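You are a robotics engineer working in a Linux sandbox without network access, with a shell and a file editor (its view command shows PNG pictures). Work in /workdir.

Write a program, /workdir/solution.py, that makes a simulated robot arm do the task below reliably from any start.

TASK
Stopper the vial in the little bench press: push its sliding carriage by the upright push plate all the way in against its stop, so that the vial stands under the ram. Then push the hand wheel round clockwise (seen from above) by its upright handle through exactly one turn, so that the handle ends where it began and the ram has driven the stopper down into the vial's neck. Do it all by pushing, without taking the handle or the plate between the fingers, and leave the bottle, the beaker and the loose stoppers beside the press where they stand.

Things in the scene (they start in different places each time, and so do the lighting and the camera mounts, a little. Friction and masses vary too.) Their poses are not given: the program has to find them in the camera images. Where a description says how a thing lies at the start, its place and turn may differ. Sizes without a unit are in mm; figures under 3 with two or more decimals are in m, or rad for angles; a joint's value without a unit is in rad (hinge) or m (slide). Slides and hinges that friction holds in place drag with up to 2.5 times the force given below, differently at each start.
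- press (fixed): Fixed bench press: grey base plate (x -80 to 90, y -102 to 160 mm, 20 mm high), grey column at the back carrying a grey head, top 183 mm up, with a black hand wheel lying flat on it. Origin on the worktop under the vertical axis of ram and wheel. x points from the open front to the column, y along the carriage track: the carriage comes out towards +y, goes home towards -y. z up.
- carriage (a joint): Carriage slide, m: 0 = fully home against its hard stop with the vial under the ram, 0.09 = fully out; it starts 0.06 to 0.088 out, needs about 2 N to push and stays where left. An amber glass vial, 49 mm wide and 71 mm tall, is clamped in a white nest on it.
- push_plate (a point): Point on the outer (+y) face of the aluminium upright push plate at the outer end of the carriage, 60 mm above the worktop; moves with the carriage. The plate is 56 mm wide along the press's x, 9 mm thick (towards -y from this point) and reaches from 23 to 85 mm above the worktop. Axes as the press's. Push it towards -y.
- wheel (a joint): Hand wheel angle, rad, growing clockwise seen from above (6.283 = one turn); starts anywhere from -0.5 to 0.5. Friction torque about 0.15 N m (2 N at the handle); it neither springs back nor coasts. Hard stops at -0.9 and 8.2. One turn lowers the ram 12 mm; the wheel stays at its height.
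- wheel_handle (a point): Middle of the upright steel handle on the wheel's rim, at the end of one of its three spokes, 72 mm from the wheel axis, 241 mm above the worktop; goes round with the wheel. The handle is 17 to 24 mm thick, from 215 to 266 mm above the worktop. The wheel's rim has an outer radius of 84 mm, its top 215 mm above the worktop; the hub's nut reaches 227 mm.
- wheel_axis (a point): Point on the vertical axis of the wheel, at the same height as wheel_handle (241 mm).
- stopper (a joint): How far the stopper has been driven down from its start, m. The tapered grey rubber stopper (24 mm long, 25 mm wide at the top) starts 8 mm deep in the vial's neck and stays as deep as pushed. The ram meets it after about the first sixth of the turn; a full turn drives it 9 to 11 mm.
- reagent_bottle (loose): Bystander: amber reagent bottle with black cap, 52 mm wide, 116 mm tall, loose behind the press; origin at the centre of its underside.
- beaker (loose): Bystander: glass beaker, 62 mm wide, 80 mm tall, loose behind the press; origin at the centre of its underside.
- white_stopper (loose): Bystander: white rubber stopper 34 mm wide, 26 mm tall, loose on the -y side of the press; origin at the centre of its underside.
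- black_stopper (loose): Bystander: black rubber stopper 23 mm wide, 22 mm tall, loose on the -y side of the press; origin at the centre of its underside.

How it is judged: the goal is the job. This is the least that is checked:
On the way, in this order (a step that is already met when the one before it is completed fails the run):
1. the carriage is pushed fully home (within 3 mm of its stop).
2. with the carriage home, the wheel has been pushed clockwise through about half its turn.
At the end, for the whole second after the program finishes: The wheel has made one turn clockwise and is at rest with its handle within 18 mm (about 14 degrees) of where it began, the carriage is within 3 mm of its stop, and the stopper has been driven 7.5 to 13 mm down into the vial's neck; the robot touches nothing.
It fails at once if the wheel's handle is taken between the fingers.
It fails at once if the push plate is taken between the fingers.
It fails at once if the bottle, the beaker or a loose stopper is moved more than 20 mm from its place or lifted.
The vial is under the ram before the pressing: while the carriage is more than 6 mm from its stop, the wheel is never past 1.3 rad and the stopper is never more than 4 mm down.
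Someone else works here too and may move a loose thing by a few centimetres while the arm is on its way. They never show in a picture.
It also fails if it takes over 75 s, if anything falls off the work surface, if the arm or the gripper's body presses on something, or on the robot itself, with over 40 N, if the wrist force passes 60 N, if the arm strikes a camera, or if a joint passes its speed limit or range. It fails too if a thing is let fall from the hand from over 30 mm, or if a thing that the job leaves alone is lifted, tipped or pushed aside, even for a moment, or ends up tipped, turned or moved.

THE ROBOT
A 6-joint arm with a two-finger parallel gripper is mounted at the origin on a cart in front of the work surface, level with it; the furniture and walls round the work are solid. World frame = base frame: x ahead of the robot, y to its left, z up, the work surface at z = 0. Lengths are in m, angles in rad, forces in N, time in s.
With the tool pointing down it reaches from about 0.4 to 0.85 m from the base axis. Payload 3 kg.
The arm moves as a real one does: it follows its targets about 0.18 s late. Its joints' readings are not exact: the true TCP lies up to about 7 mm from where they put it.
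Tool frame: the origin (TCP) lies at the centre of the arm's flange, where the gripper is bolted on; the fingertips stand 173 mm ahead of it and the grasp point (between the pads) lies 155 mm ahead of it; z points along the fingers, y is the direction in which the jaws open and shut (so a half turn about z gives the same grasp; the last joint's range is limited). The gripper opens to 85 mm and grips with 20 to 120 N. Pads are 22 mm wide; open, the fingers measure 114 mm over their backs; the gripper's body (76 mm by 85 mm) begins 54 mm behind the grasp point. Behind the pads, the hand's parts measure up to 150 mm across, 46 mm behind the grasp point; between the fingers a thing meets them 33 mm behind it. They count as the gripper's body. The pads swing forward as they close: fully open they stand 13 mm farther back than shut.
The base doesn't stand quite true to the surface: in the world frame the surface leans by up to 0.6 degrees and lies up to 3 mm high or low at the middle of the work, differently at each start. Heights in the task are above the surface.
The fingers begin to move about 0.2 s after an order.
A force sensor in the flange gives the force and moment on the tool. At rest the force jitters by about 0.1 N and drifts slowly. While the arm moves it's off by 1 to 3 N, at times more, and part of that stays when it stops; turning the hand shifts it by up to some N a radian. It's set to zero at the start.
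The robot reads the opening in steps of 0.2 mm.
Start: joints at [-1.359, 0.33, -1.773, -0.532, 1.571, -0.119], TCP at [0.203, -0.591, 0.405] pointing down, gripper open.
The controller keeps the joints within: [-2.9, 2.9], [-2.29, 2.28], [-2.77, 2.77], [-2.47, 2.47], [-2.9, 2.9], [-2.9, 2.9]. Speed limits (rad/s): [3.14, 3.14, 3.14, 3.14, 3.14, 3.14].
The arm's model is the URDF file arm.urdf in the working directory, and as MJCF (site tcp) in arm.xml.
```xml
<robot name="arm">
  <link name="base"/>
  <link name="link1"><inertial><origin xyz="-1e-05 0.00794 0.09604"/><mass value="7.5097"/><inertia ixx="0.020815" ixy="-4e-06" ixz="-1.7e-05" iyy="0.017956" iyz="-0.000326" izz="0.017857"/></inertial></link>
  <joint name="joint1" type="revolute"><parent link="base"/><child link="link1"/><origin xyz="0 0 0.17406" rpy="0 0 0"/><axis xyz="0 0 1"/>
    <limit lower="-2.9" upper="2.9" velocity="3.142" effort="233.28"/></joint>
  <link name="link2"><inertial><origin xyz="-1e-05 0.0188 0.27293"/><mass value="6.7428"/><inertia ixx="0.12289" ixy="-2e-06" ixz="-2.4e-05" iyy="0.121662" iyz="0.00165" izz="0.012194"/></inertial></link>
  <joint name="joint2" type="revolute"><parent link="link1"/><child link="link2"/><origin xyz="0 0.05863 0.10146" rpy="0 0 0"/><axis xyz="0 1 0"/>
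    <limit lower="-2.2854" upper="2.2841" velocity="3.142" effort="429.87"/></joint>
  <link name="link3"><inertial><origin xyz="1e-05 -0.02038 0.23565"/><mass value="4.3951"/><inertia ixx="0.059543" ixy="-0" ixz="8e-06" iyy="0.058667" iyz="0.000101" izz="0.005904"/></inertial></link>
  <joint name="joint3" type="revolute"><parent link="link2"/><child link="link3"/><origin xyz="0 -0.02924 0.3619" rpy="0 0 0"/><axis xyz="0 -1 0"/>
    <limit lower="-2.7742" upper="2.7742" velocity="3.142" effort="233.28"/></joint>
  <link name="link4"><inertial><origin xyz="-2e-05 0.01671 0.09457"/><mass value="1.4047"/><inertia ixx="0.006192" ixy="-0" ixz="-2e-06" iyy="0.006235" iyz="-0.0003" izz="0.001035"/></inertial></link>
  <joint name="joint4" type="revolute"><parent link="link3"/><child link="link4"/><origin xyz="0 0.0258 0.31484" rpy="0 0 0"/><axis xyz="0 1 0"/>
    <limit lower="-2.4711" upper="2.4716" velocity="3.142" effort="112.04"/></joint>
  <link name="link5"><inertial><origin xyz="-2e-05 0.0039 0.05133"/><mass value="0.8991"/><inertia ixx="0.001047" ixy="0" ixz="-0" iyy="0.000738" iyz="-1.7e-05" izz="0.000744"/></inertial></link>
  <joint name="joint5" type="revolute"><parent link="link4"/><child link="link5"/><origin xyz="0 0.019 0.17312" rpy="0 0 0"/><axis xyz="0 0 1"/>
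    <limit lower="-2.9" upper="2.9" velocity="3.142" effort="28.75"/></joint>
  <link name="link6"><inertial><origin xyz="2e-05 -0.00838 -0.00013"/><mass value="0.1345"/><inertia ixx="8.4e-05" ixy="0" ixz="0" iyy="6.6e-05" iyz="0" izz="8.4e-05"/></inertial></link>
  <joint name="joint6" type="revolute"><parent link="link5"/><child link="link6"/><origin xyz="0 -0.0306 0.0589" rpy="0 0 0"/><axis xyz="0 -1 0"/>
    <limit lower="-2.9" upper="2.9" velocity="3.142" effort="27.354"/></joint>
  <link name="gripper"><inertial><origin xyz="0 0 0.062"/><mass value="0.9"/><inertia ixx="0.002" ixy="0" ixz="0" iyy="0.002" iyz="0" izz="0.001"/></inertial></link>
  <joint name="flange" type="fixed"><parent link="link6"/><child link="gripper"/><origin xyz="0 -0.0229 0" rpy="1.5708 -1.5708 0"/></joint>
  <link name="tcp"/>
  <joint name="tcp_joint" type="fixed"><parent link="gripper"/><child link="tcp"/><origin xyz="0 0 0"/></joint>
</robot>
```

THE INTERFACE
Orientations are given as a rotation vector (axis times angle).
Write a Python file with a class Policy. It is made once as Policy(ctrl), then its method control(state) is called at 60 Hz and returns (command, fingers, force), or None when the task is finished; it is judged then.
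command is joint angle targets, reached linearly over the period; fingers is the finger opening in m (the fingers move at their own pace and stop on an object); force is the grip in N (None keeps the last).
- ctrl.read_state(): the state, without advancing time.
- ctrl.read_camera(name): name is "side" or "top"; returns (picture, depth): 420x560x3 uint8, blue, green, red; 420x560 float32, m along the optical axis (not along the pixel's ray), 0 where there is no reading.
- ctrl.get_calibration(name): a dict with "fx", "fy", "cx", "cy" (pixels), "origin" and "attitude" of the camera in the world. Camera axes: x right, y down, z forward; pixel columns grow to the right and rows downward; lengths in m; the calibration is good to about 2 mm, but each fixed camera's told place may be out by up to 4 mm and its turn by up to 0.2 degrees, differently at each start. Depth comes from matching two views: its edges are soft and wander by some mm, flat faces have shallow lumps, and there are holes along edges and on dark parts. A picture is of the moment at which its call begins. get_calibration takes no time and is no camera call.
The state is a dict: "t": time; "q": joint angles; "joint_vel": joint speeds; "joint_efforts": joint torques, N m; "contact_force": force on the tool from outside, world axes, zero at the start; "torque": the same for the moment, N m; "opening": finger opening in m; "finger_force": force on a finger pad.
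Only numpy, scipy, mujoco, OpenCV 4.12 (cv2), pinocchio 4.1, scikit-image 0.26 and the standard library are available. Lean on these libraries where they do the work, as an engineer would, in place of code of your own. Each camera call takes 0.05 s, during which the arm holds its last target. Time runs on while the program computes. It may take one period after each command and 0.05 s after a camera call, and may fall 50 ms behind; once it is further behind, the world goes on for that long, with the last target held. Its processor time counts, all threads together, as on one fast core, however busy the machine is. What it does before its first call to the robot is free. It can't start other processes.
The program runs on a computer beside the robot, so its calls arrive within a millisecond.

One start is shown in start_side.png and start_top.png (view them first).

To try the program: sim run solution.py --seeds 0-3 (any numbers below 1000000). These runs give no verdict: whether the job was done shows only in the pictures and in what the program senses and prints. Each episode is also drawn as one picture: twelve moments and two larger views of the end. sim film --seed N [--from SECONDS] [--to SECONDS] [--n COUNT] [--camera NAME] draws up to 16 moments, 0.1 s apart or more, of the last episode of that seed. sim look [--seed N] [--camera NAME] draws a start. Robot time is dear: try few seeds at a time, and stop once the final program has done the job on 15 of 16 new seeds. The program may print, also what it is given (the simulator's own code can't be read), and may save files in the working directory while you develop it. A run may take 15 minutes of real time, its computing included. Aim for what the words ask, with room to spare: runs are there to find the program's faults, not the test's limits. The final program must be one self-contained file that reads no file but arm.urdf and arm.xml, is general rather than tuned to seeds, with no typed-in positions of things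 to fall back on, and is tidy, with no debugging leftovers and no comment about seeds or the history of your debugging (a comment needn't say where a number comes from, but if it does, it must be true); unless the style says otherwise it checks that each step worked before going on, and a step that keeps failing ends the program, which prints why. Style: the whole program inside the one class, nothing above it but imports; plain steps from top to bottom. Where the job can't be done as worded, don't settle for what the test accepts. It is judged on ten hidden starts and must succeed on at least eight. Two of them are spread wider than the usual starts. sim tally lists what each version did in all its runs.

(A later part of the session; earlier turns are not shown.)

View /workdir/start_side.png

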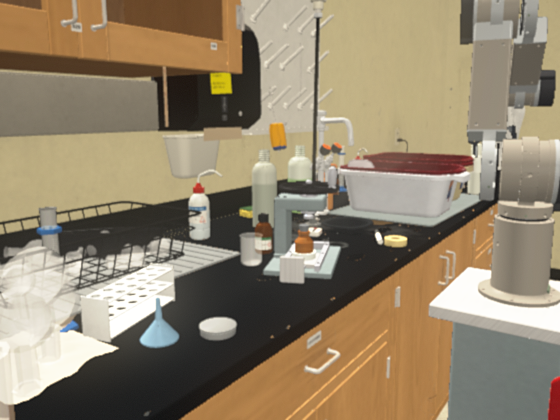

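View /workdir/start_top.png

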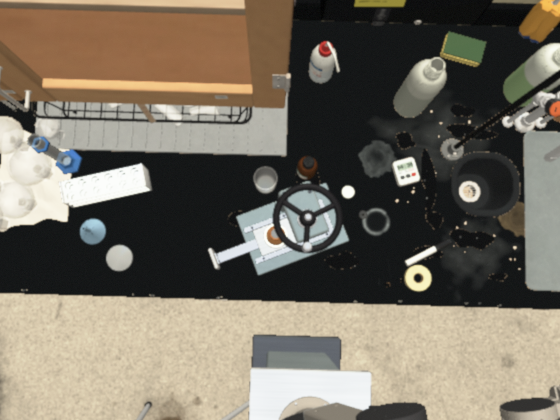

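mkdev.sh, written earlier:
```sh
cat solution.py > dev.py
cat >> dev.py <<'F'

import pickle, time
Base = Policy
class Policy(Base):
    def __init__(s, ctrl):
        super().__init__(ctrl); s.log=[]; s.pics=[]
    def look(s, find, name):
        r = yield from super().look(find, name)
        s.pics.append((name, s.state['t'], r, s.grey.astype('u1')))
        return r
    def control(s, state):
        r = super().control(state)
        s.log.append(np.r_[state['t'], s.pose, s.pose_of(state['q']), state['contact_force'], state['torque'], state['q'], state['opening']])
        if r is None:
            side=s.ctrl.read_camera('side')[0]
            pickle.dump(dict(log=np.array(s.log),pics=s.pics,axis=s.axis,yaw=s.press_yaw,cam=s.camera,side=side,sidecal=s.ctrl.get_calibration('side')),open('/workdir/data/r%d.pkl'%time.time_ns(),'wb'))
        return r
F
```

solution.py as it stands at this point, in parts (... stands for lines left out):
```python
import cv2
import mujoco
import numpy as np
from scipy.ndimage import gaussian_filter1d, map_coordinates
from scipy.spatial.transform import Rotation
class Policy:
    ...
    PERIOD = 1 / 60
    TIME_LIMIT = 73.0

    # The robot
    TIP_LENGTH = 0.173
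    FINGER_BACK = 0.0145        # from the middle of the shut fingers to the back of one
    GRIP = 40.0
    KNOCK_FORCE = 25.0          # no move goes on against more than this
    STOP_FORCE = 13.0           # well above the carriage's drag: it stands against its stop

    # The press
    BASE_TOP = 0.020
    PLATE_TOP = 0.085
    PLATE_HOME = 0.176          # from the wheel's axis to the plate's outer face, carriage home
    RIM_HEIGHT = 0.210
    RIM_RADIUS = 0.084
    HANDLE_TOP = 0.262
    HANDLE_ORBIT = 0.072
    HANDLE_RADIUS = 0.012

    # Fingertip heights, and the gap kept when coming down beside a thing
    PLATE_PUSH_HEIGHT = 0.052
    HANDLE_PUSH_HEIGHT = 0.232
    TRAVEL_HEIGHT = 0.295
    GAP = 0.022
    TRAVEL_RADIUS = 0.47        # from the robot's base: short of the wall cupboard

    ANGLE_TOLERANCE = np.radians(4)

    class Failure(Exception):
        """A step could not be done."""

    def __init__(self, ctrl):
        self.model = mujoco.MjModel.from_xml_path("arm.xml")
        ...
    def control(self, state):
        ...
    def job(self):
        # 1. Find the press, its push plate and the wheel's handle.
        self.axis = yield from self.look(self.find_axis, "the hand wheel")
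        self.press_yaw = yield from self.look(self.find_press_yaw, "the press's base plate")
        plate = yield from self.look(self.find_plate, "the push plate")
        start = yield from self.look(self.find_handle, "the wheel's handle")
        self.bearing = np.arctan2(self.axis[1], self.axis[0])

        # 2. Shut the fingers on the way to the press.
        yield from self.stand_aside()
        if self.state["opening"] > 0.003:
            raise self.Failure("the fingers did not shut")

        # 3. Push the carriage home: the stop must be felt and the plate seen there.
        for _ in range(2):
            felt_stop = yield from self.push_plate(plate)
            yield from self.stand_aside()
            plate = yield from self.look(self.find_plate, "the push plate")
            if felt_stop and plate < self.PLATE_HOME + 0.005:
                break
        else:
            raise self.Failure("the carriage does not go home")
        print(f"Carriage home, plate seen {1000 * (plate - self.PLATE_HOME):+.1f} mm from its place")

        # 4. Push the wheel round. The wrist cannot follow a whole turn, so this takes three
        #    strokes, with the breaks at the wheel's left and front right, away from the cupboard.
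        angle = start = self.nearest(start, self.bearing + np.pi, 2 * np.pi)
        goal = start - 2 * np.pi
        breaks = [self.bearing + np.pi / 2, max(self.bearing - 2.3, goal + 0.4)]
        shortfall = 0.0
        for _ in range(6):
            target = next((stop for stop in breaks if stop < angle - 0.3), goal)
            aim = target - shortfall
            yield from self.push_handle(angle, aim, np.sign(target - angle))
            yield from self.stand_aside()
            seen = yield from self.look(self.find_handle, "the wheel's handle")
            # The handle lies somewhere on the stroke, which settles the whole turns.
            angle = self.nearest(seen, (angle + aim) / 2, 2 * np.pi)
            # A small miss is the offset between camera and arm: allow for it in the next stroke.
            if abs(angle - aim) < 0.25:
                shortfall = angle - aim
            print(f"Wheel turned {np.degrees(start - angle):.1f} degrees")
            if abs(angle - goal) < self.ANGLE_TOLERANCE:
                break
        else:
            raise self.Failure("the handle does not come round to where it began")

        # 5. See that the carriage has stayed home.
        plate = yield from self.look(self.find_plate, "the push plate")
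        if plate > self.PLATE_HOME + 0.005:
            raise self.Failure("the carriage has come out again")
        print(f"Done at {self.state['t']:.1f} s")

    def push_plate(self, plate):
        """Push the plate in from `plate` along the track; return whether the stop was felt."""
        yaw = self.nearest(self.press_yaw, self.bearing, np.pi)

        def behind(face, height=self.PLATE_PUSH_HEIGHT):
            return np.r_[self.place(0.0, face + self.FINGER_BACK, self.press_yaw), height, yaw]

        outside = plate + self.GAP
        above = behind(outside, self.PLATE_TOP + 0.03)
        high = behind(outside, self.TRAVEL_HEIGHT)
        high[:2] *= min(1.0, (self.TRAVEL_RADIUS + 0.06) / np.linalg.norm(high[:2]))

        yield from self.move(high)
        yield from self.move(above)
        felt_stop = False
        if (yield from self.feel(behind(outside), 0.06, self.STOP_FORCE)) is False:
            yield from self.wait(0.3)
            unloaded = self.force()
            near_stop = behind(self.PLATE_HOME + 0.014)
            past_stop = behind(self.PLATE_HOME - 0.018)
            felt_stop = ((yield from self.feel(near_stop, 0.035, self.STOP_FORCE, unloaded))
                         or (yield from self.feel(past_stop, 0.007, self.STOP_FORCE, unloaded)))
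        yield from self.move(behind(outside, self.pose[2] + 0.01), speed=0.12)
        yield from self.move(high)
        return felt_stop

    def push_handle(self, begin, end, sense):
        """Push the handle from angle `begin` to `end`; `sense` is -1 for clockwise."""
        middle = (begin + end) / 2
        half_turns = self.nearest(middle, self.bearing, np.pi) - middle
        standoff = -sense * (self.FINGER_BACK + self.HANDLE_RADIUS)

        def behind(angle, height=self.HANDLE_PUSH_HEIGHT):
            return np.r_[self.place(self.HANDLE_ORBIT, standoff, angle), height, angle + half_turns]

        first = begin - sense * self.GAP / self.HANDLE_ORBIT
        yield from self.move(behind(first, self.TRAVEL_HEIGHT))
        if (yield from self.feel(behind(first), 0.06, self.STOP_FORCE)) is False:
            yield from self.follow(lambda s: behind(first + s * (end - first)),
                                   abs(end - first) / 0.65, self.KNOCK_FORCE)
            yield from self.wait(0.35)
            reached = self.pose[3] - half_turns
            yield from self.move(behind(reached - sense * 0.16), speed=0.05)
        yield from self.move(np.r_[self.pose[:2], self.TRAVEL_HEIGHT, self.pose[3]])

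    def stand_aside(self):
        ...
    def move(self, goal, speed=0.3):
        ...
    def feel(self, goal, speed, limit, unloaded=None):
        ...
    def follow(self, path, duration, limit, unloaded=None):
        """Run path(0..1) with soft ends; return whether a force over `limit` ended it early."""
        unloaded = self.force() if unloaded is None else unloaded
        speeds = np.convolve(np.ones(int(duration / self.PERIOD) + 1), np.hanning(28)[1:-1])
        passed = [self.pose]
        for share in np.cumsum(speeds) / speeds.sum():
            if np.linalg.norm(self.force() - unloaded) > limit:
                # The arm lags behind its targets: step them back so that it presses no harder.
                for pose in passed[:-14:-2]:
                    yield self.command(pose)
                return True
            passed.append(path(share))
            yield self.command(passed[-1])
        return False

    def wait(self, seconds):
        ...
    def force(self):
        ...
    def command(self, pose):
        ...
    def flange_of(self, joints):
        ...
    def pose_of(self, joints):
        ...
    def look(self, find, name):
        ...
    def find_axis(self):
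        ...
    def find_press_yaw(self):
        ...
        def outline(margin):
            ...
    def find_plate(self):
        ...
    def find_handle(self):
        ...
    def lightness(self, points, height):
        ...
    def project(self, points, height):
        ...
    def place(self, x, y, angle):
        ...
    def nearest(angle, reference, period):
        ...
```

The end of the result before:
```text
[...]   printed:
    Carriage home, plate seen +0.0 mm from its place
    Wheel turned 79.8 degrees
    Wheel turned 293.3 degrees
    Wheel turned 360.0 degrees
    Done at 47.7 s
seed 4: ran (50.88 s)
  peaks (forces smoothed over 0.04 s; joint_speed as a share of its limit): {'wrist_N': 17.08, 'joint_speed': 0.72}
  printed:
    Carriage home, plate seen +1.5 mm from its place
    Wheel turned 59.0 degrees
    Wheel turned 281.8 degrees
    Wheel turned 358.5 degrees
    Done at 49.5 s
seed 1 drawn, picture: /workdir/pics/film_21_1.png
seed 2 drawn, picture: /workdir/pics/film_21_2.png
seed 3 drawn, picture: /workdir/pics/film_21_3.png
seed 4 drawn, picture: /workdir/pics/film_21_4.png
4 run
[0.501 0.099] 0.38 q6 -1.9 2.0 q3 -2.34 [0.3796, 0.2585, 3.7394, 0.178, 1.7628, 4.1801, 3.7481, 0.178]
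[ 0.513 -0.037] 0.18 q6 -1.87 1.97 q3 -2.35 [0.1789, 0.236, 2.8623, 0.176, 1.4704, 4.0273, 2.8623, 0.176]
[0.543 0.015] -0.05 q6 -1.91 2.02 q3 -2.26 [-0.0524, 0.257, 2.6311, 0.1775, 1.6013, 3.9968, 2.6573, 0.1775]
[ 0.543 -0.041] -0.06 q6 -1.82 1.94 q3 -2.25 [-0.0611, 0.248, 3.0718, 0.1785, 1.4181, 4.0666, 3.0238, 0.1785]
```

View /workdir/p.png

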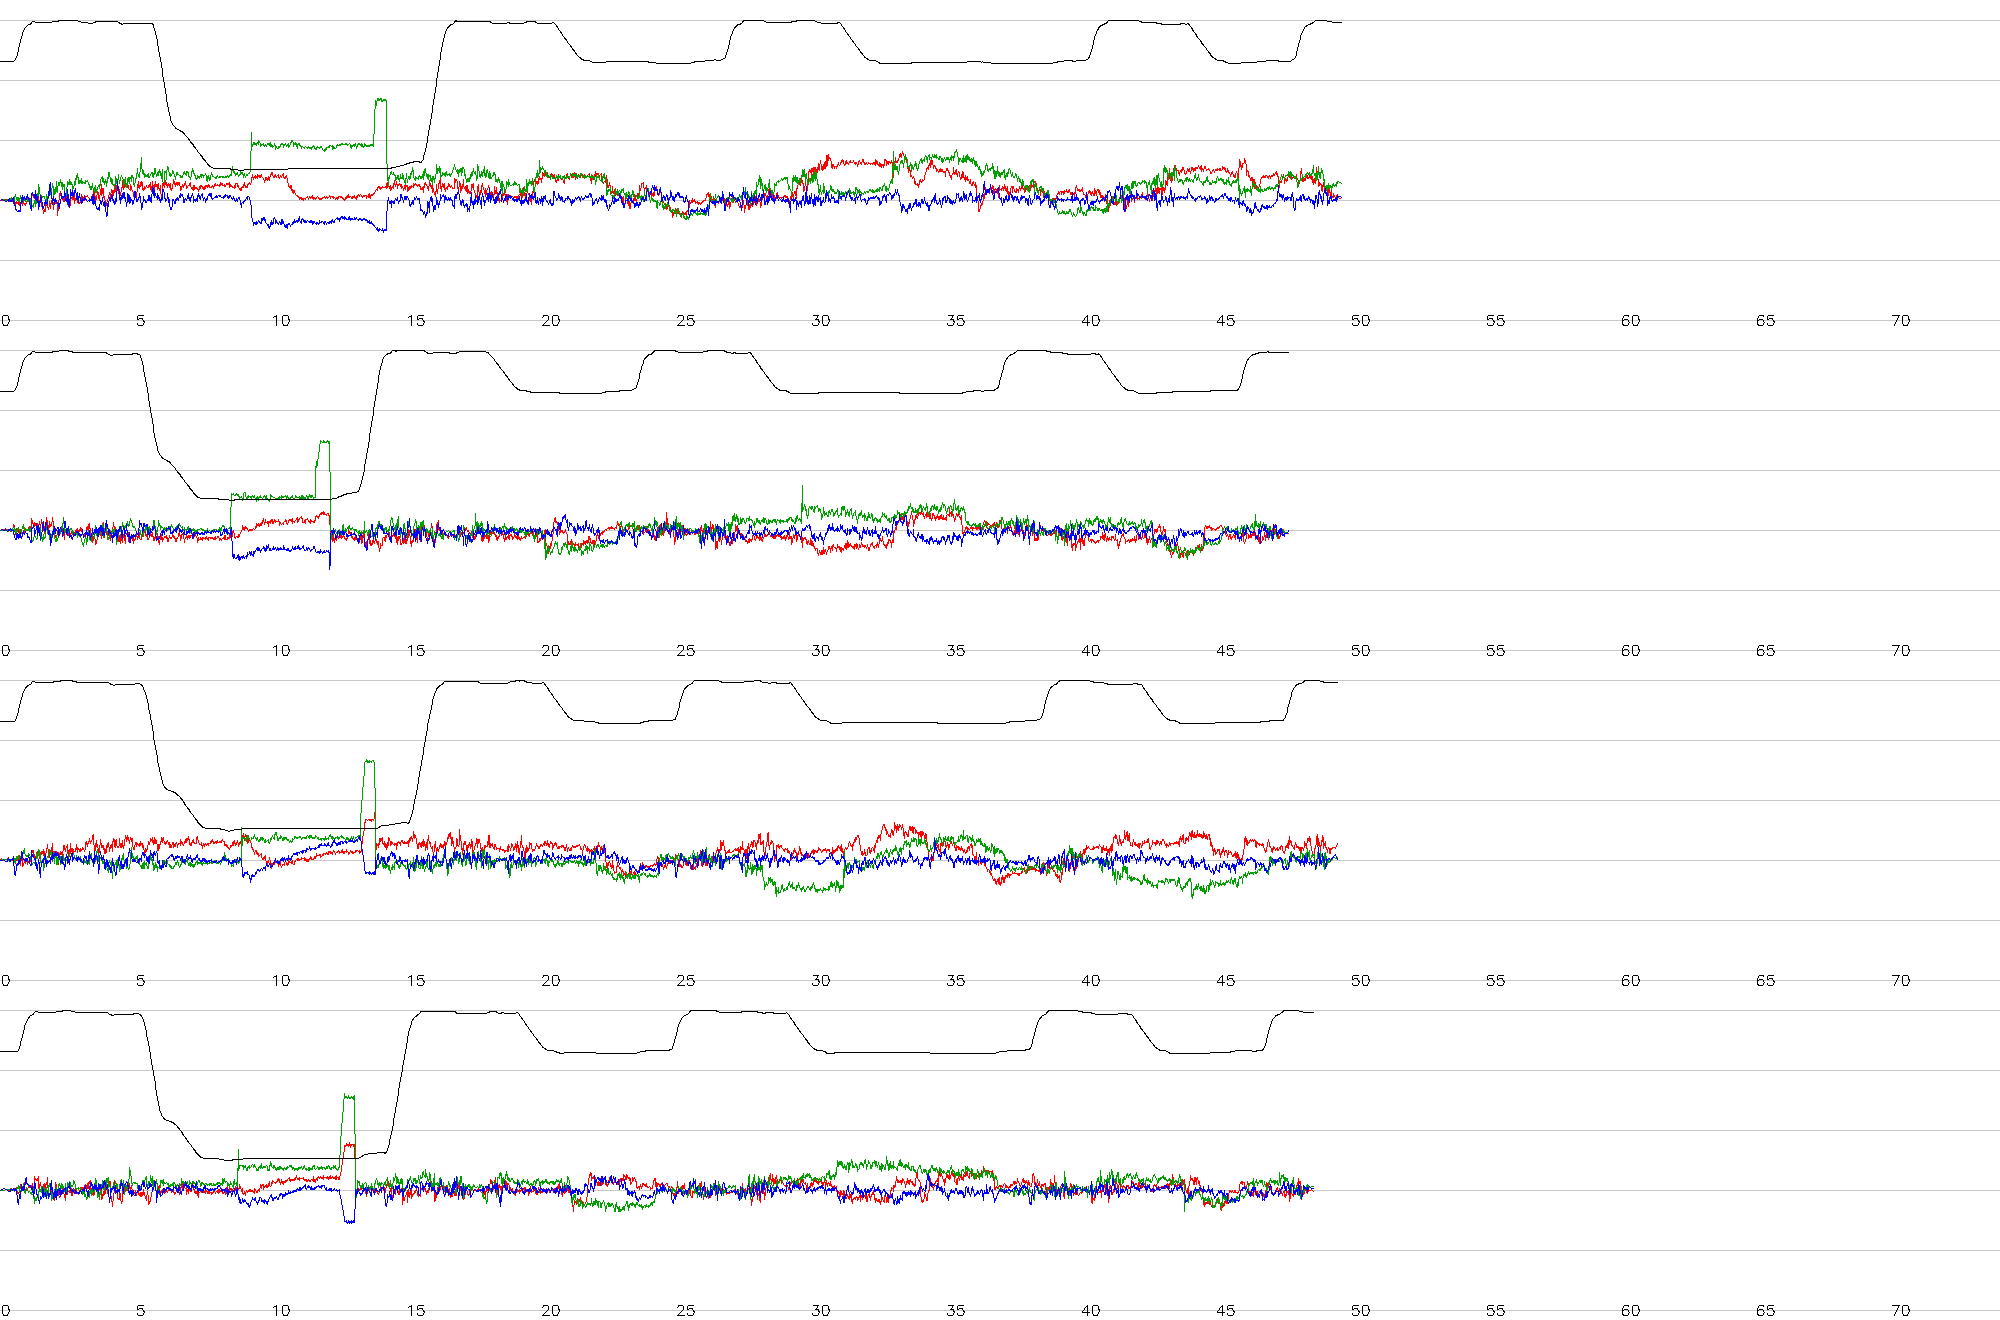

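```bash
cd /workdir; cat > ana.py <<'E'
import pickle,glob,sys,numpy as np,cv2
from scipy.spatial.transform import Rotation as R
n=int(sys.argv[1]);tiles=[]
for f in sorted(glob.glob('data/r*.pkl'))[-n:]:
    d=pickle.load(open(f,'rb'));L=d['log'];a=d['axis'];yw=d['yaw']
    u=np.array([-np.sin(yw),np.cos(yw)]);low=L[:,7]<.07
    y=(L[:,5:7]-a)@u
    hs=[p for p in d['pics'] if 'handle' in p[0]];e=[]
    for p0,p1 in zip(hs,hs[1:]):
        k=(L[:,0]>p0[1])&(L[:,0]<p1[1])&(L[:,3]<.2325)
        ye=L[k,4].min(); e.append(round(((p1[2]-ye+np.pi/2)%np.pi-np.pi/2)*72,1))
    plates=[p[2] for p in d['pics'] if 'plate' in p[0] and 'base' not in p[0]]
    print('stop at finger y %.1f'%(y[low].min()*1e3),'plates',np.round(plates,4),'short mm',e,'zmin %.4f'%L[L[:,0]>18,7].min(),'open',L[300:,21].max().round(4))
    c=d['sidecal'];p=(np.r_[a,.11]-c['origin'])@R.from_rotvec(c['attitude']).as_matrix();cc=int(p[0]/p[2]*c['fx']+c['cx']);r=int(p[1]/p[2]*c['fy']+c['cy'])
    s=cv2.resize(d['side'][r-60:r+60,cc-50:cc+50],None,fx=4,fy=4,interpolation=cv2.INTER_CUBIC)
    g0,g1=d['pics'][0][3],d['pics'][-1][3]
    t=cv2.resize(np.dstack([g0,g1,g1])[120:320,200:400],None,fx=2,fy=2)
    tiles.append(np.vstack([s,t]))
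while len(tiles)%min(n,6): tiles.append(tiles[0]*0)
k=min(n,6);cv2.imwrite('t.png',np.vstack([np.hstack(tiles[i:i+k]) for i in range(0,len(tiles),k)]))
E
python3 ana.py 5
```

View /workdir/t.png

View /workdir/pics/part_0_0.png

```text
stop at finger y 191.9 plates [0.24  0.179 0.179] short mm [np.float64(-5.4), np.float64(6.8), np.float64(4.6)] zmin 0.2273 open 0.0
stop at finger y 188.4 plates [0.2585 0.178  0.178 ] short mm [np.float64(-0.2), np.float64(-0.1), np.float64(0.5)] zmin 0.2274 open 0.0
stop at finger y 196.0 plates [0.236 0.176 0.176] short mm [np.float64(-2.0), np.float64(6.3), np.float64(6.3)] zmin 0.2272 open 0.0
stop at finger y 189.3 plates [0.257  0.1775 0.1775] short mm [np.float64(0.2), np.float64(-0.8), np.float64(1.1)] zmin 0.2270 open 0.0
stop at finger y 192.4 plates [0.248  0.1785 0.1785] short mm [np.float64(-5.6), np.float64(5.9), np.float64(2.4)] zmin 0.2270 open 0.0
```

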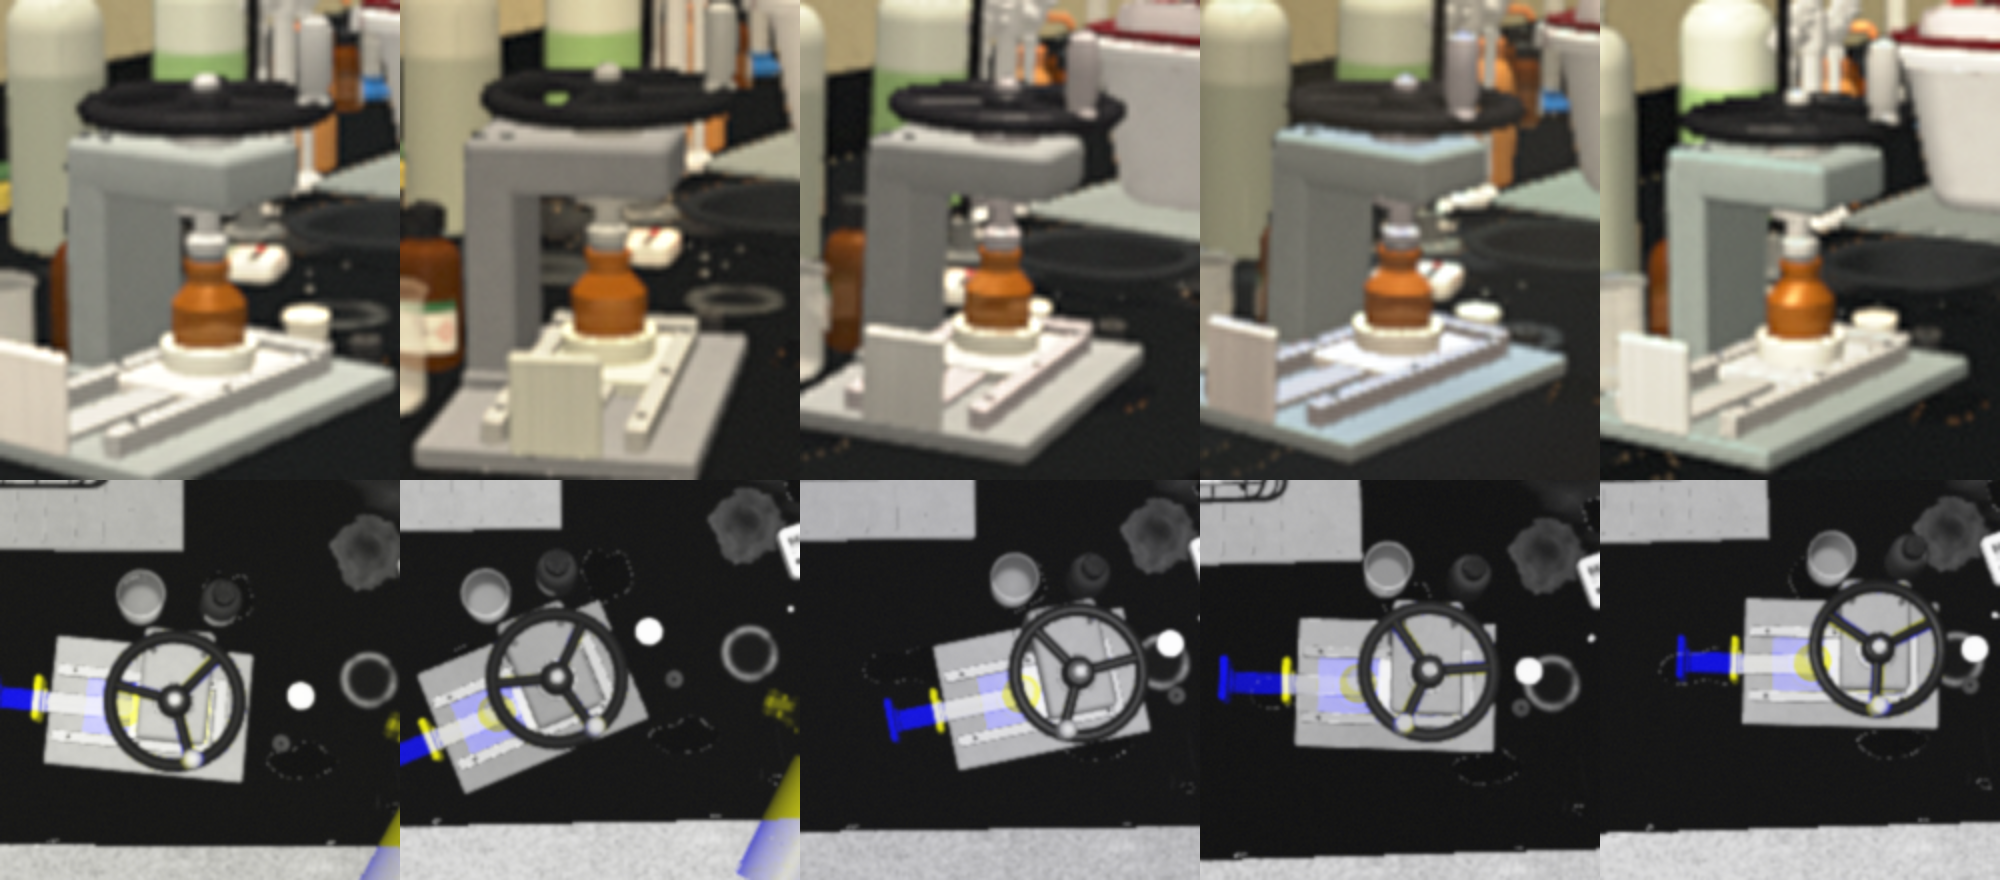

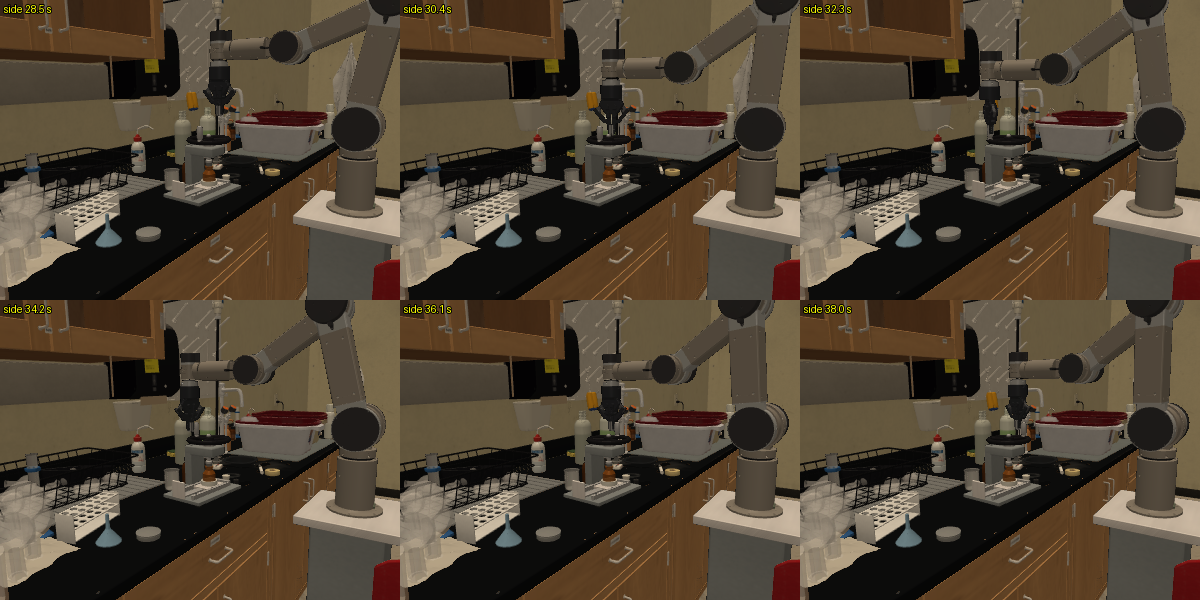

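```bash
cd /workdir; python3 - <<'E'
s=open('solution.py').read()
for a,b in [("PLATE_HOME = 0.176  ","PLATE_HOME = 0.1775 "),("HANDLE_PUSH_HEIGHT = 0.232","HANDLE_PUSH_HEIGHT = 0.236"),("TRAVEL_HEIGHT = 0.295","TRAVEL_HEIGHT = 0.300"),
("STOP_FORCE = 13.0","STOP_FORCE = 15.0"),
("if (yield from self.feel(behind(outside), 0.06, self.STOP_FORCE)) is False:","blocked = yield from self.feel(behind(outside), 0.06, self.STOP_FORCE)\n        if not blocked:"),
("if (yield from self.feel(behind(first), 0.06, self.STOP_FORCE)) is False:","blocked = yield from self.feel(behind(first), 0.06, self.STOP_FORCE)\n        if not blocked:"),
("                    yield self.command(pose)\n","                    self.command(pose)\n                    yield\n"),
("            yield self.command(passed[-1])\n","            self.command(passed[-1])\n            yield\n"),
("self.PLATE_HOME + 0.005","self.PLATE_HOME + self.PLATE_TOLERANCE"),
("    ANGLE_TOLERANCE =","    # How near its goal the camera must see a thing\n    PLATE_TOLERANCE = 0.005\n    ANGLE_TOLERANCE ="),
("        high[:2] *= min","        # Rise and descend on a slant that keeps the raised wrist short of the cupboard.\n        high[:2] *= min"),
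("        half_turns = self.nearest(middle","        # Push with whichever finger's back keeps the last joint near the middle of its range.\n        half_turns = self.nearest(middle"),
]:
    assert a in s,a; s=s.replace(a,b)
open('solution.py','w').write(s)
E
sim run solution.py --seeds 100-107
```

```text
seed 100: ran (50.23 s)
  peaks (forces smoothed over 0.04 s; joint_speed as a share of its limit): {'wrist_N': 17.8, 'joint_speed': 0.71}
  printed:
    Carriage home, plate seen -0.5 mm from its place
    Wheel turned 66.8 degrees
    Wheel turned 279.2 degrees
    Wheel turned 360.5 degrees
    Done at 48.9 s
seed 101: ran (50.38 s, 0.07 s of it while the program computed)
  peaks (forces smoothed over 0.04 s; joint_speed as a share of its limit): {'wrist_N': 16.83, 'joint_speed': 0.71}
  printed:
    Carriage home, plate seen -1.0 mm from its place
    Wheel turned 111.5 degrees
    Wheel turned 327.2 degrees
    Wheel turned 359.0 degrees
    Done at 49.1 s
seed 102: ran (50.93 s, 0.07 s of it while the program computed)
  peaks (forces smoothed over 0.04 s; joint_speed as a share of its limit): {'wrist_N': 16.07, 'joint_speed': 0.73}
  printed:
    Carriage home, plate seen +1.0 mm from its place
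    Wheel turned 124.7 degrees
    Wheel turned 327.7 degrees
    Wheel turned 360.8 degrees
    Done at 49.6 s
seed 103: ran (51.42 s)
  peaks (forces smoothed over 0.04 s; joint_speed as a share of its limit): {'wrist_N': 17.31, 'joint_speed': 0.74}
  printed:
    Carriage home, plate seen +0.0 mm from its place
    Wheel turned 127.7 degrees
    Wheel turned 331.8 degrees
    Wheel turned 361.5 degrees
    Done at 50.1 s
seed 104: ran (50.15 s)
  peaks (forces smoothed over 0.04 s; joint_speed as a share of its limit): {'wrist_N': 16.66, 'joint_speed': 0.71}
  printed:
    Carriage home, plate seen -1.0 mm from its place
    Wheel turned 103.2 degrees
    Wheel turned 328.7 degrees
    Wheel turned 357.2 degrees
    Done at 48.9 s
seed 105: ran (59.14 s, 0.07 s of it while the program computed)
  peaks (forces smoothed over 0.04 s; joint_speed as a share of its limit): {'wrist_N': 18.68, 'joint_speed': 0.72}
  printed:
    Carriage home, plate seen +0.0 mm from its place
    Wheel turned 84.0 degrees
    Wheel turned 291.8 degrees
    Wheel turned 365.5 degrees
    Wheel turned 362.2 degrees
    Done at 57.8 s
seed 106: ran (49.53 s, 0.14 s of it while the program computed)
  peaks (forces smoothed over 0.04 s; joint_speed as a share of its limit): {'wrist_N': 16.38, 'joint_speed': 0.71}
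  printed:
    Carriage home, plate seen +0.0 mm from its place
    Wheel turned 107.8 degrees
    Wheel turned 322.0 degrees
    Wheel turned 359.0 degrees
    Done at 48.2 s
seed 107: ran (49.47 s)
  peaks (forces smoothed over 0.04 s; joint_speed as a share of its limit): {'wrist_N': 16.13, 'joint_speed': 0.71}
  printed:
    Carriage home, plate seen -1.0 mm from its place
    Wheel turned 88.8 degrees
    Wheel turned 308.8 degrees
    Wheel turned 356.8 degrees
    Done at 48.2 s
seed 100 drawn, picture: /workdir/pics/film_29_100.png
seed 101 drawn, picture: /workdir/pics/film_29_101.png
seed 102 drawn, picture: /workdir/pics/film_29_102.png
seed 103 drawn, picture: /workdir/pics/film_29_103.png
seed 104 drawn, picture: /workdir/pics/film_29_104.png
seed 105 drawn, picture: /workdir/pics/film_29_105.png
seed 106 drawn, picture: /workdir/pics/film_29_106.png
seed 107 drawn, picture: /workdir/pics/film_29_107.png
8 run
```

```bash
cd /workdir; sim run solution.py --seeds 108-115 | grep -v drawn; sim tally; python3 - <<'E'
import cv2,glob,numpy as np
T=[]
for s in range(100,116):
    I=cv2.imread(glob.glob(f'pics/film_*_{s}.png')[0])
    a=np.hstack([I[830:1000,220:440],I[840:1010,800:1000]]);a=cv2.resize(cv2.convertScaleAbs(a,alpha=1.5),None,fx=1.5,fy=1.5);cv2.putText(a,str(s),(5,20),0,.7,(0,255,255),2);T.append(a)
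cv2.imwrite('t.png',np.vstack([np.hstack(T[i:i+4]) for i in range(0,16,4)]))
E
```

View /workdir/t.png

```text
seed 108: ran (49.27 s)
  peaks (forces smoothed over 0.04 s; joint_speed as a share of its limit): {'wrist_N': 16.75, 'joint_speed': 0.72}
  printed:
    Carriage home, plate seen +1.0 mm from its place
    Wheel turned 94.2 degrees
    Wheel turned 303.8 degrees
    Wheel turned 359.5 degrees
    Done at 48.0 s
seed 109: ran (49.6 s, 0.05 s of it while the program computed)
  peaks (forces smoothed over 0.04 s; joint_speed as a share of its limit): {'wrist_N': 17.05, 'joint_speed': 0.74}
  printed:
    Carriage home, plate seen -1.0 mm from its place
    Wheel turned 126.2 degrees
    Wheel turned 324.8 degrees
    Wheel turned 357.8 degrees
    Done at 48.3 s
seed 110: ran (50.84 s, 0.09 s of it while the program computed)
  peaks (forces smoothed over 0.04 s; joint_speed as a share of its limit): {'wrist_N': 17.05, 'joint_speed': 0.7}
  printed:
    Carriage home, plate seen +0.5 mm from its place
    Wheel turned 75.8 degrees
    Wheel turned 303.8 degrees
    Wheel turned 356.2 degrees
    Done at 49.5 s
seed 111: ran (49.81 s, 0.07 s of it while the program computed)
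  peaks (forces smoothed over 0.04 s; joint_speed as a share of its limit): {'wrist_N': 16.27, 'joint_speed': 0.72}
  printed:
    Carriage home, plate seen +0.5 mm from its place
    Wheel turned 113.5 degrees
    Wheel turned 328.2 degrees
    Wheel turned 357.0 degrees
    Done at 48.5 s
seed 112: ran (58.27 s)
  peaks (forces smoothed over 0.04 s; joint_speed as a share of its limit): {'wrist_N': 21.93, 'joint_speed': 0.72}
  printed:
    Carriage home, plate seen -0.5 mm from its place
    Wheel turned 89.8 degrees
    Wheel turned 298.8 degrees
    Wheel turned 364.5 degrees
    Wheel turned 363.0 degrees
    Done at 57.0 s
seed 113: ran (51.28 s, 0.06 s of it while the program computed)
  peaks (forces smoothed over 0.04 s; joint_speed as a share of its limit): {'wrist_N': 18.78, 'joint_speed': 0.72}
  printed:
    Carriage home, plate seen +0.5 mm from its place
    Wheel turned 115.0 degrees
    Wheel turned 323.5 degrees
    Wheel turned 361.8 degrees
    Done at 50.0 s
seed 114: ran (56.95 s, 0.2 s of it while the program computed)
  peaks (forces smoothed over 0.04 s; joint_speed as a share of its limit): {'wrist_N': 17.94, 'joint_speed': 0.72}
  printed:
    Carriage home, plate seen -0.5 mm from its place
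    Wheel turned 88.5 degrees
    Wheel turned 311.2 degrees
    Wheel turned 355.5 degrees
    Wheel turned 360.3 degrees
    Done at 55.6 s
seed 115: ran (49.5 s)
  peaks (forces smoothed over 0.04 s; joint_speed as a share of its limit): {'wrist_N': 16.93, 'joint_speed': 0.73}
  printed:
    Carriage home, plate seen +1.0 mm from its place
    Wheel turned 122.2 degrees
    Wheel turned 334.5 degrees
    Wheel turned 358.5 degrees
    Done at 48.2 s
8 run
version 1, grab.py: 4 runs, on seeds 0-3; peak wrist force 0 N, highest fall 0 mm, largest shift of a thing to be left alone 0 mm
version 2, grab.py: 12 runs, on seeds 4-15; peak wrist force 0 N, highest fall 0 mm, largest shift of a thing to be left alone 0 mm
version 3, dev.py: 5 runs, on seeds 0-4; peak wrist force 20 N, highest fall 0 mm, largest shift of a thing to be left alone 0 mm
version 4, solution.py as it stands: 16 runs, on seeds 100-115; peak wrist force 22 N, highest fall 0 mm, largest shift of a thing to be left alone 0 mm
```

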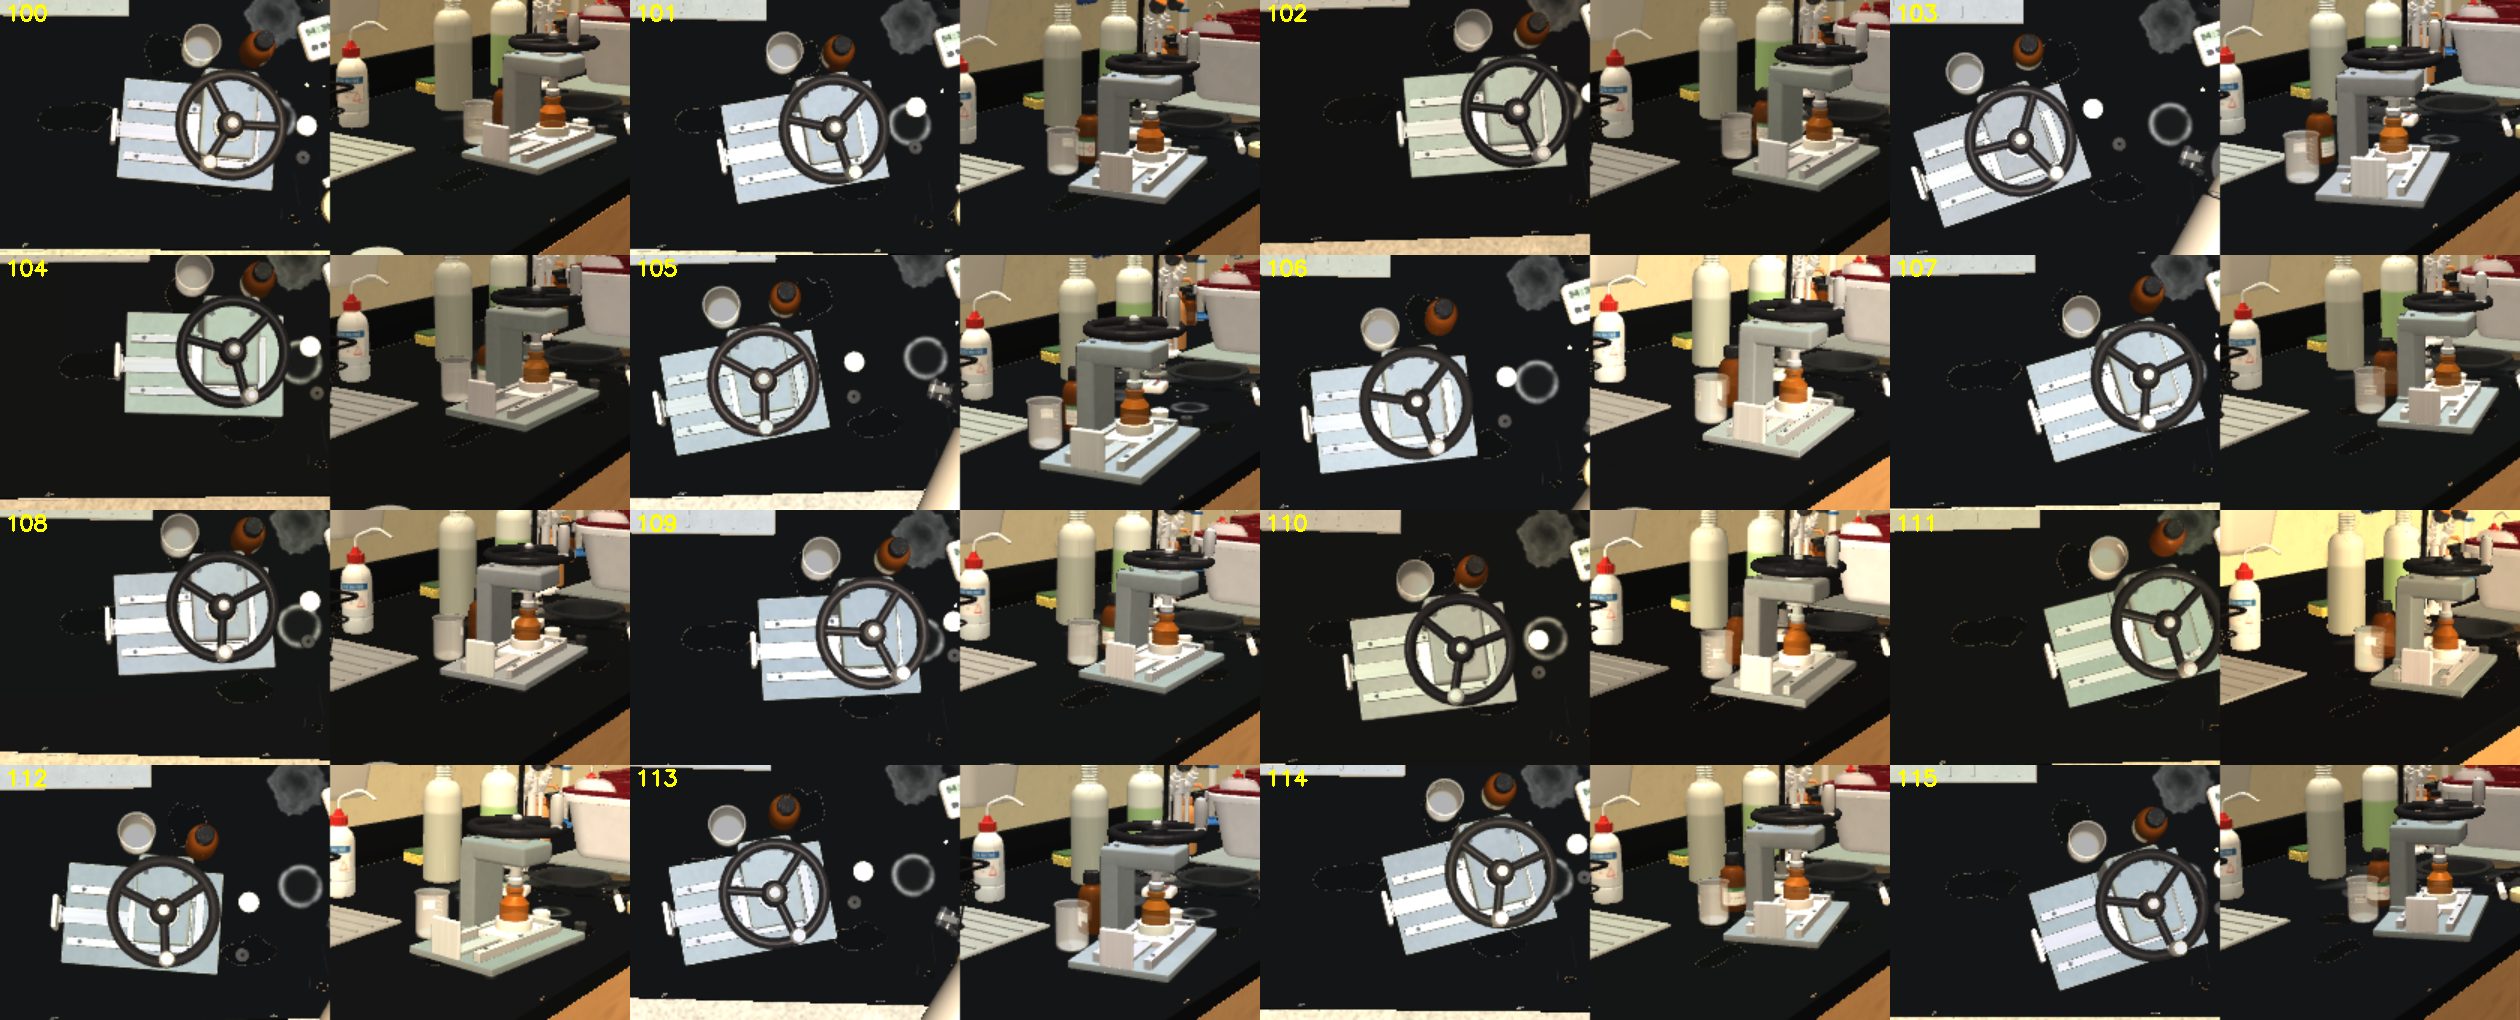

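```bash
cd /workdir; cat > /tmp/wide.py <<'E'
import sys;sys.path.insert(0,'.')
import itertools,numpy as np,io,contextlib
from solution import Policy
q0=np.array([-1.359,0.33,-1.773,-0.532,1.571,-0.119])
class C:
    def get_calibration(s,n): return dict(attitude=np.zeros(3))
    def read_state(s): return dict(q=q0,t=0,contact_force=np.zeros(3),opening=0)
for x,y,yw,w in itertools.product((.44,.58),(-.11,.21),(-.25,.55),(-.5,.5)):
    class P(Policy):
        h=yw+np.pi+w; pl=.266
        def look(s,f,n):
            yield
            return dict(find_axis=np.array([x,y]),find_press_yaw=yw,find_plate=s.pl,find_handle=s.h)[f.__name__]
        def push_plate(s,p):
            yield from super().push_plate(p); s.pl=.1775; return True
        def push_handle(s,b,e,k):
            yield from super().push_handle(b,e,k); s.h=e
    p=P(C());Q=[];st=C().read_state();o=io.StringIO()
    with contextlib.redirect_stdout(o):
        while (r:=p.control(st)): Q.append(r[0]);st['t']+=1/60
    Q=np.array(Q);print(x,y,yw,w,o.getvalue().splitlines()[-1],np.abs(Q).max(0).round(2),(np.abs(np.diff(Q,axis=0)).max()*60).round(2))
E
python3 /tmp/wide.py; rm -rf data dev.py grab.py viz*.py off.py plot.py ana.py mkdev.sh [tshrp].png __pycache__; ls; sed -n 1,150p solution.py
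```

```text
0.44 -0.11 -0.25 -0.5 Done at 51.5 s [1.36 0.6  2.46 1.37 1.57 1.96] 2.24
0.44 -0.11 -0.25 0.5 Done at 51.4 s [1.36 0.6  2.46 1.37 1.57 1.91] 2.22
0.44 -0.11 0.55 -0.5 Stopped at 5.0 s: the way leads out of the arm's reach [1.36 0.81 2.75 0.72 1.57 0.41] 2.11
0.44 -0.11 0.55 0.5 Stopped at 5.0 s: the way leads out of the arm's reach [1.36 0.81 2.75 0.72 1.57 0.41] 2.11
0.44 0.21 -0.25 -0.5 Done at 52.7 s [1.36 0.86 2.38 1.08 1.57 1.99] 2.25
0.44 0.21 -0.25 0.5 Done at 52.2 s [1.36 0.86 2.38 1.08 1.57 1.99] 2.25
0.44 0.21 0.55 -0.5 Done at 52.5 s [1.36 0.6  2.38 1.33 1.57 1.99] 2.25
0.44 0.21 0.55 0.5 Done at 52.5 s [1.36 0.6  2.38 1.33 1.57 1.91] 2.29
0.58 -0.11 -0.25 -0.5 Done at 51.8 s [1.36 0.79 2.17 1.05 1.57 2.04] 2.36
0.58 -0.11 -0.25 0.5 Done at 51.6 s [1.36 0.79 2.17 1.05 1.57 2.04] 2.36
0.58 -0.11 0.55 -0.5 Done at 51.2 s [1.36 0.54 2.53 1.47 1.57 2.04] 2.36
0.58 -0.11 0.55 0.5 Done at 52.4 s [1.36 0.54 2.53 1.47 1.57 2.15] 1.53
0.58 0.21 -0.25 -0.5 Done at 53.3 s [1.36 1.09 2.14 0.82 1.57 2.05] 2.34
0.58 0.21 -0.25 0.5 Done at 52.9 s [1.36 1.09 2.14 0.82 1.57 2.05] 2.34
0.58 0.21 0.55 -0.5 Done at 52.6 s [1.36 0.71 2.18 1.1  1.57 2.05] 2.34
0.58 0.21 0.55 0.5 Done at 52.8 s [1.36 0.71 2.18 1.1  1.57 1.9 ] 2.0
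arm.urdf
arm.xml
pics
solution.py
start_side.png
start_top.png
import cv2
import mujoco
import numpy as np
from scipy.ndimage import gaussian_filter1d, map_coordinates
from scipy.spatial.transform import Rotation


class Policy:
    """Pushes the press's carriage home, then pushes its hand wheel through one turn.

    The hand points down, stays shut and pushes with the back of one finger.
    A pose is (x, y, z, yaw) of the fingertips; the finger backs face yaw +- 90 degrees.
    Angles are counter-clockwise seen from above, so the handle's angle falls as it is pushed.
    """

    PERIOD = 1 / 60
    TIME_LIMIT = 73.0

    # The robot
    TIP_LENGTH = 0.173
    FINGER_BACK = 0.0145        # from the middle of the shut fingers to the back of one
    GRIP = 40.0
    KNOCK_FORCE = 25.0          # no move goes on against more than this
    STOP_FORCE = 15.0           # well above the carriage's drag: it stands against its stop

    # The press
    BASE_TOP = 0.020
    PLATE_TOP = 0.085
    PLATE_HOME = 0.1775         # from the wheel's axis to the plate's outer face, carriage home
    RIM_HEIGHT = 0.210
    RIM_RADIUS = 0.084
    HANDLE_TOP = 0.262
    HANDLE_ORBIT = 0.072
    HANDLE_RADIUS = 0.012

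    # Fingertip heights, and the gap kept when coming down beside a thing
    PLATE_PUSH_HEIGHT = 0.052
    HANDLE_PUSH_HEIGHT = 0.236
    TRAVEL_HEIGHT = 0.300
    GAP = 0.022
    TRAVEL_RADIUS = 0.47        # from the robot's base: short of the wall cupboard

    # How near its goal the camera must see a thing
    PLATE_TOLERANCE = 0.005
    ANGLE_TOLERANCE = np.radians(4)

    class Failure(Exception):
        """A step could not be done."""

    def __init__(self, ctrl):
        self.model = mujoco.MjModel.from_xml_path("arm.xml")
        self.data = mujoco.MjData(self.model)
        self.ctrl = ctrl
        self.camera = ctrl.get_calibration("top")
        self.camera_axes = Rotation.from_rotvec(self.camera["attitude"]).as_matrix()
        self.state = ctrl.read_state()
        self.joints = np.array(self.state["q"])
        self.pose = self.pose_of(self.joints)
        self.steps = self.job()

    def control(self, state):
        self.state = state
        try:
            if state["t"] > self.TIME_LIMIT:
                raise self.Failure("out of time")
            next(self.steps)
        except StopIteration:
            return None
        except self.Failure as failure:
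            print(f"Stopped at {state['t']:.1f} s: {failure}")
            return None
        return self.joints.copy(), 0.0, self.GRIP

    # ------------------------------------------------------------------ the job

    def job(self):
        # 1. Find the press, its push plate and the wheel's handle.
        self.axis = yield from self.look(self.find_axis, "the hand wheel")
        self.press_yaw = yield from self.look(self.find_press_yaw, "the press's base plate")
        plate = yield from self.look(self.find_plate, "the push plate")
        start = yield from self.look(self.find_handle, "the wheel's handle")
        self.bearing = np.arctan2(self.axis[1], self.axis[0])

        # 2. Shut the fingers on the way to the press.
        yield from self.stand_aside()
        if self.state["opening"] > 0.003:
            raise self.Failure("the fingers did not shut")

        # 3. Push the carriage home: the stop must be felt and the plate seen there.
        for _ in range(2):
            felt_stop = yield from self.push_plate(plate)
            yield from self.stand_aside()
            plate = yield from self.look(self.find_plate, "the push plate")
            if felt_stop and plate < self.PLATE_HOME + self.PLATE_TOLERANCE:
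                break
        else:
            raise self.Failure("the carriage does not go home")
        print(f"Carriage home, plate seen {1000 * (plate - self.PLATE_HOME):+.1f} mm from its place")

        # 4. Push the wheel round. The wrist cannot follow a whole turn, so this takes three
        #    strokes, with the breaks at the wheel's left and front right, away from the cupboard.
        angle = start = self.nearest(start, self.bearing + np.pi, 2 * np.pi)
        goal = start - 2 * np.pi
        breaks = [self.bearing + np.pi / 2, max(self.bearing - 2.3, goal + 0.4)]
        shortfall = 0.0
        for _ in range(6):
            target = next((stop for stop in breaks if stop < angle - 0.3), goal)
            aim = target - shortfall
            yield from self.push_handle(angle, aim, np.sign(target - angle))
            yield from self.stand_aside()
            seen = yield from self.look(self.find_handle, "the wheel's handle")
            # The handle lies somewhere on the stroke, which settles the whole turns.
            angle = self.nearest(seen, (angle + aim) / 2, 2 * np.pi)
            # A small miss is the offset between camera and arm: allow for it in the next stroke.
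            if abs(angle - aim) < 0.25:
                shortfall = angle - aim
            print(f"Wheel turned {np.degrees(start - angle):.1f} degrees")
            if abs(angle - goal) < self.ANGLE_TOLERANCE:
                break
        else:
            raise self.Failure("the handle does not come round to where it began")

        # 5. See that the carriage has stayed home.
        plate = yield from self.look(self.find_plate, "the push plate")
        if plate > self.PLATE_HOME + self.PLATE_TOLERANCE:
            raise self.Failure("the carriage has come out again")
        print(f"Done at {self.state['t']:.1f} s")

    def push_plate(self, plate):
        """Push the plate in from `plate` along the track; return whether the stop was felt."""
        yaw = self.nearest(self.press_yaw, self.bearing, np.pi)

        def behind(face, height=self.PLATE_PUSH_HEIGHT):
            return np.r_[self.place(0.0, face + self.FINGER_BACK, self.press_yaw), height, yaw]

        outside = plate + self.GAP
        above = behind(outside, self.PLATE_TOP + 0.03)
        high = behind(outside, self.TRAVEL_HEIGHT)
        # Rise and descend on a slant that keeps the raised wrist short of the cupboard.
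        high[:2] *= min(1.0, (self.TRAVEL_RADIUS + 0.06) / np.linalg.norm(high[:2]))

        yield from self.move(high)
        yield from self.move(above)
        felt_stop = False
        blocked = yield from self.feel(behind(outside), 0.06, self.STOP_FORCE)
        if not blocked:
            yield from self.wait(0.3)
            unloaded = self.force()
            near_stop = behind(self.PLATE_HOME + 0.014)
            past_stop = behind(self.PLATE_HOME - 0.018)
```

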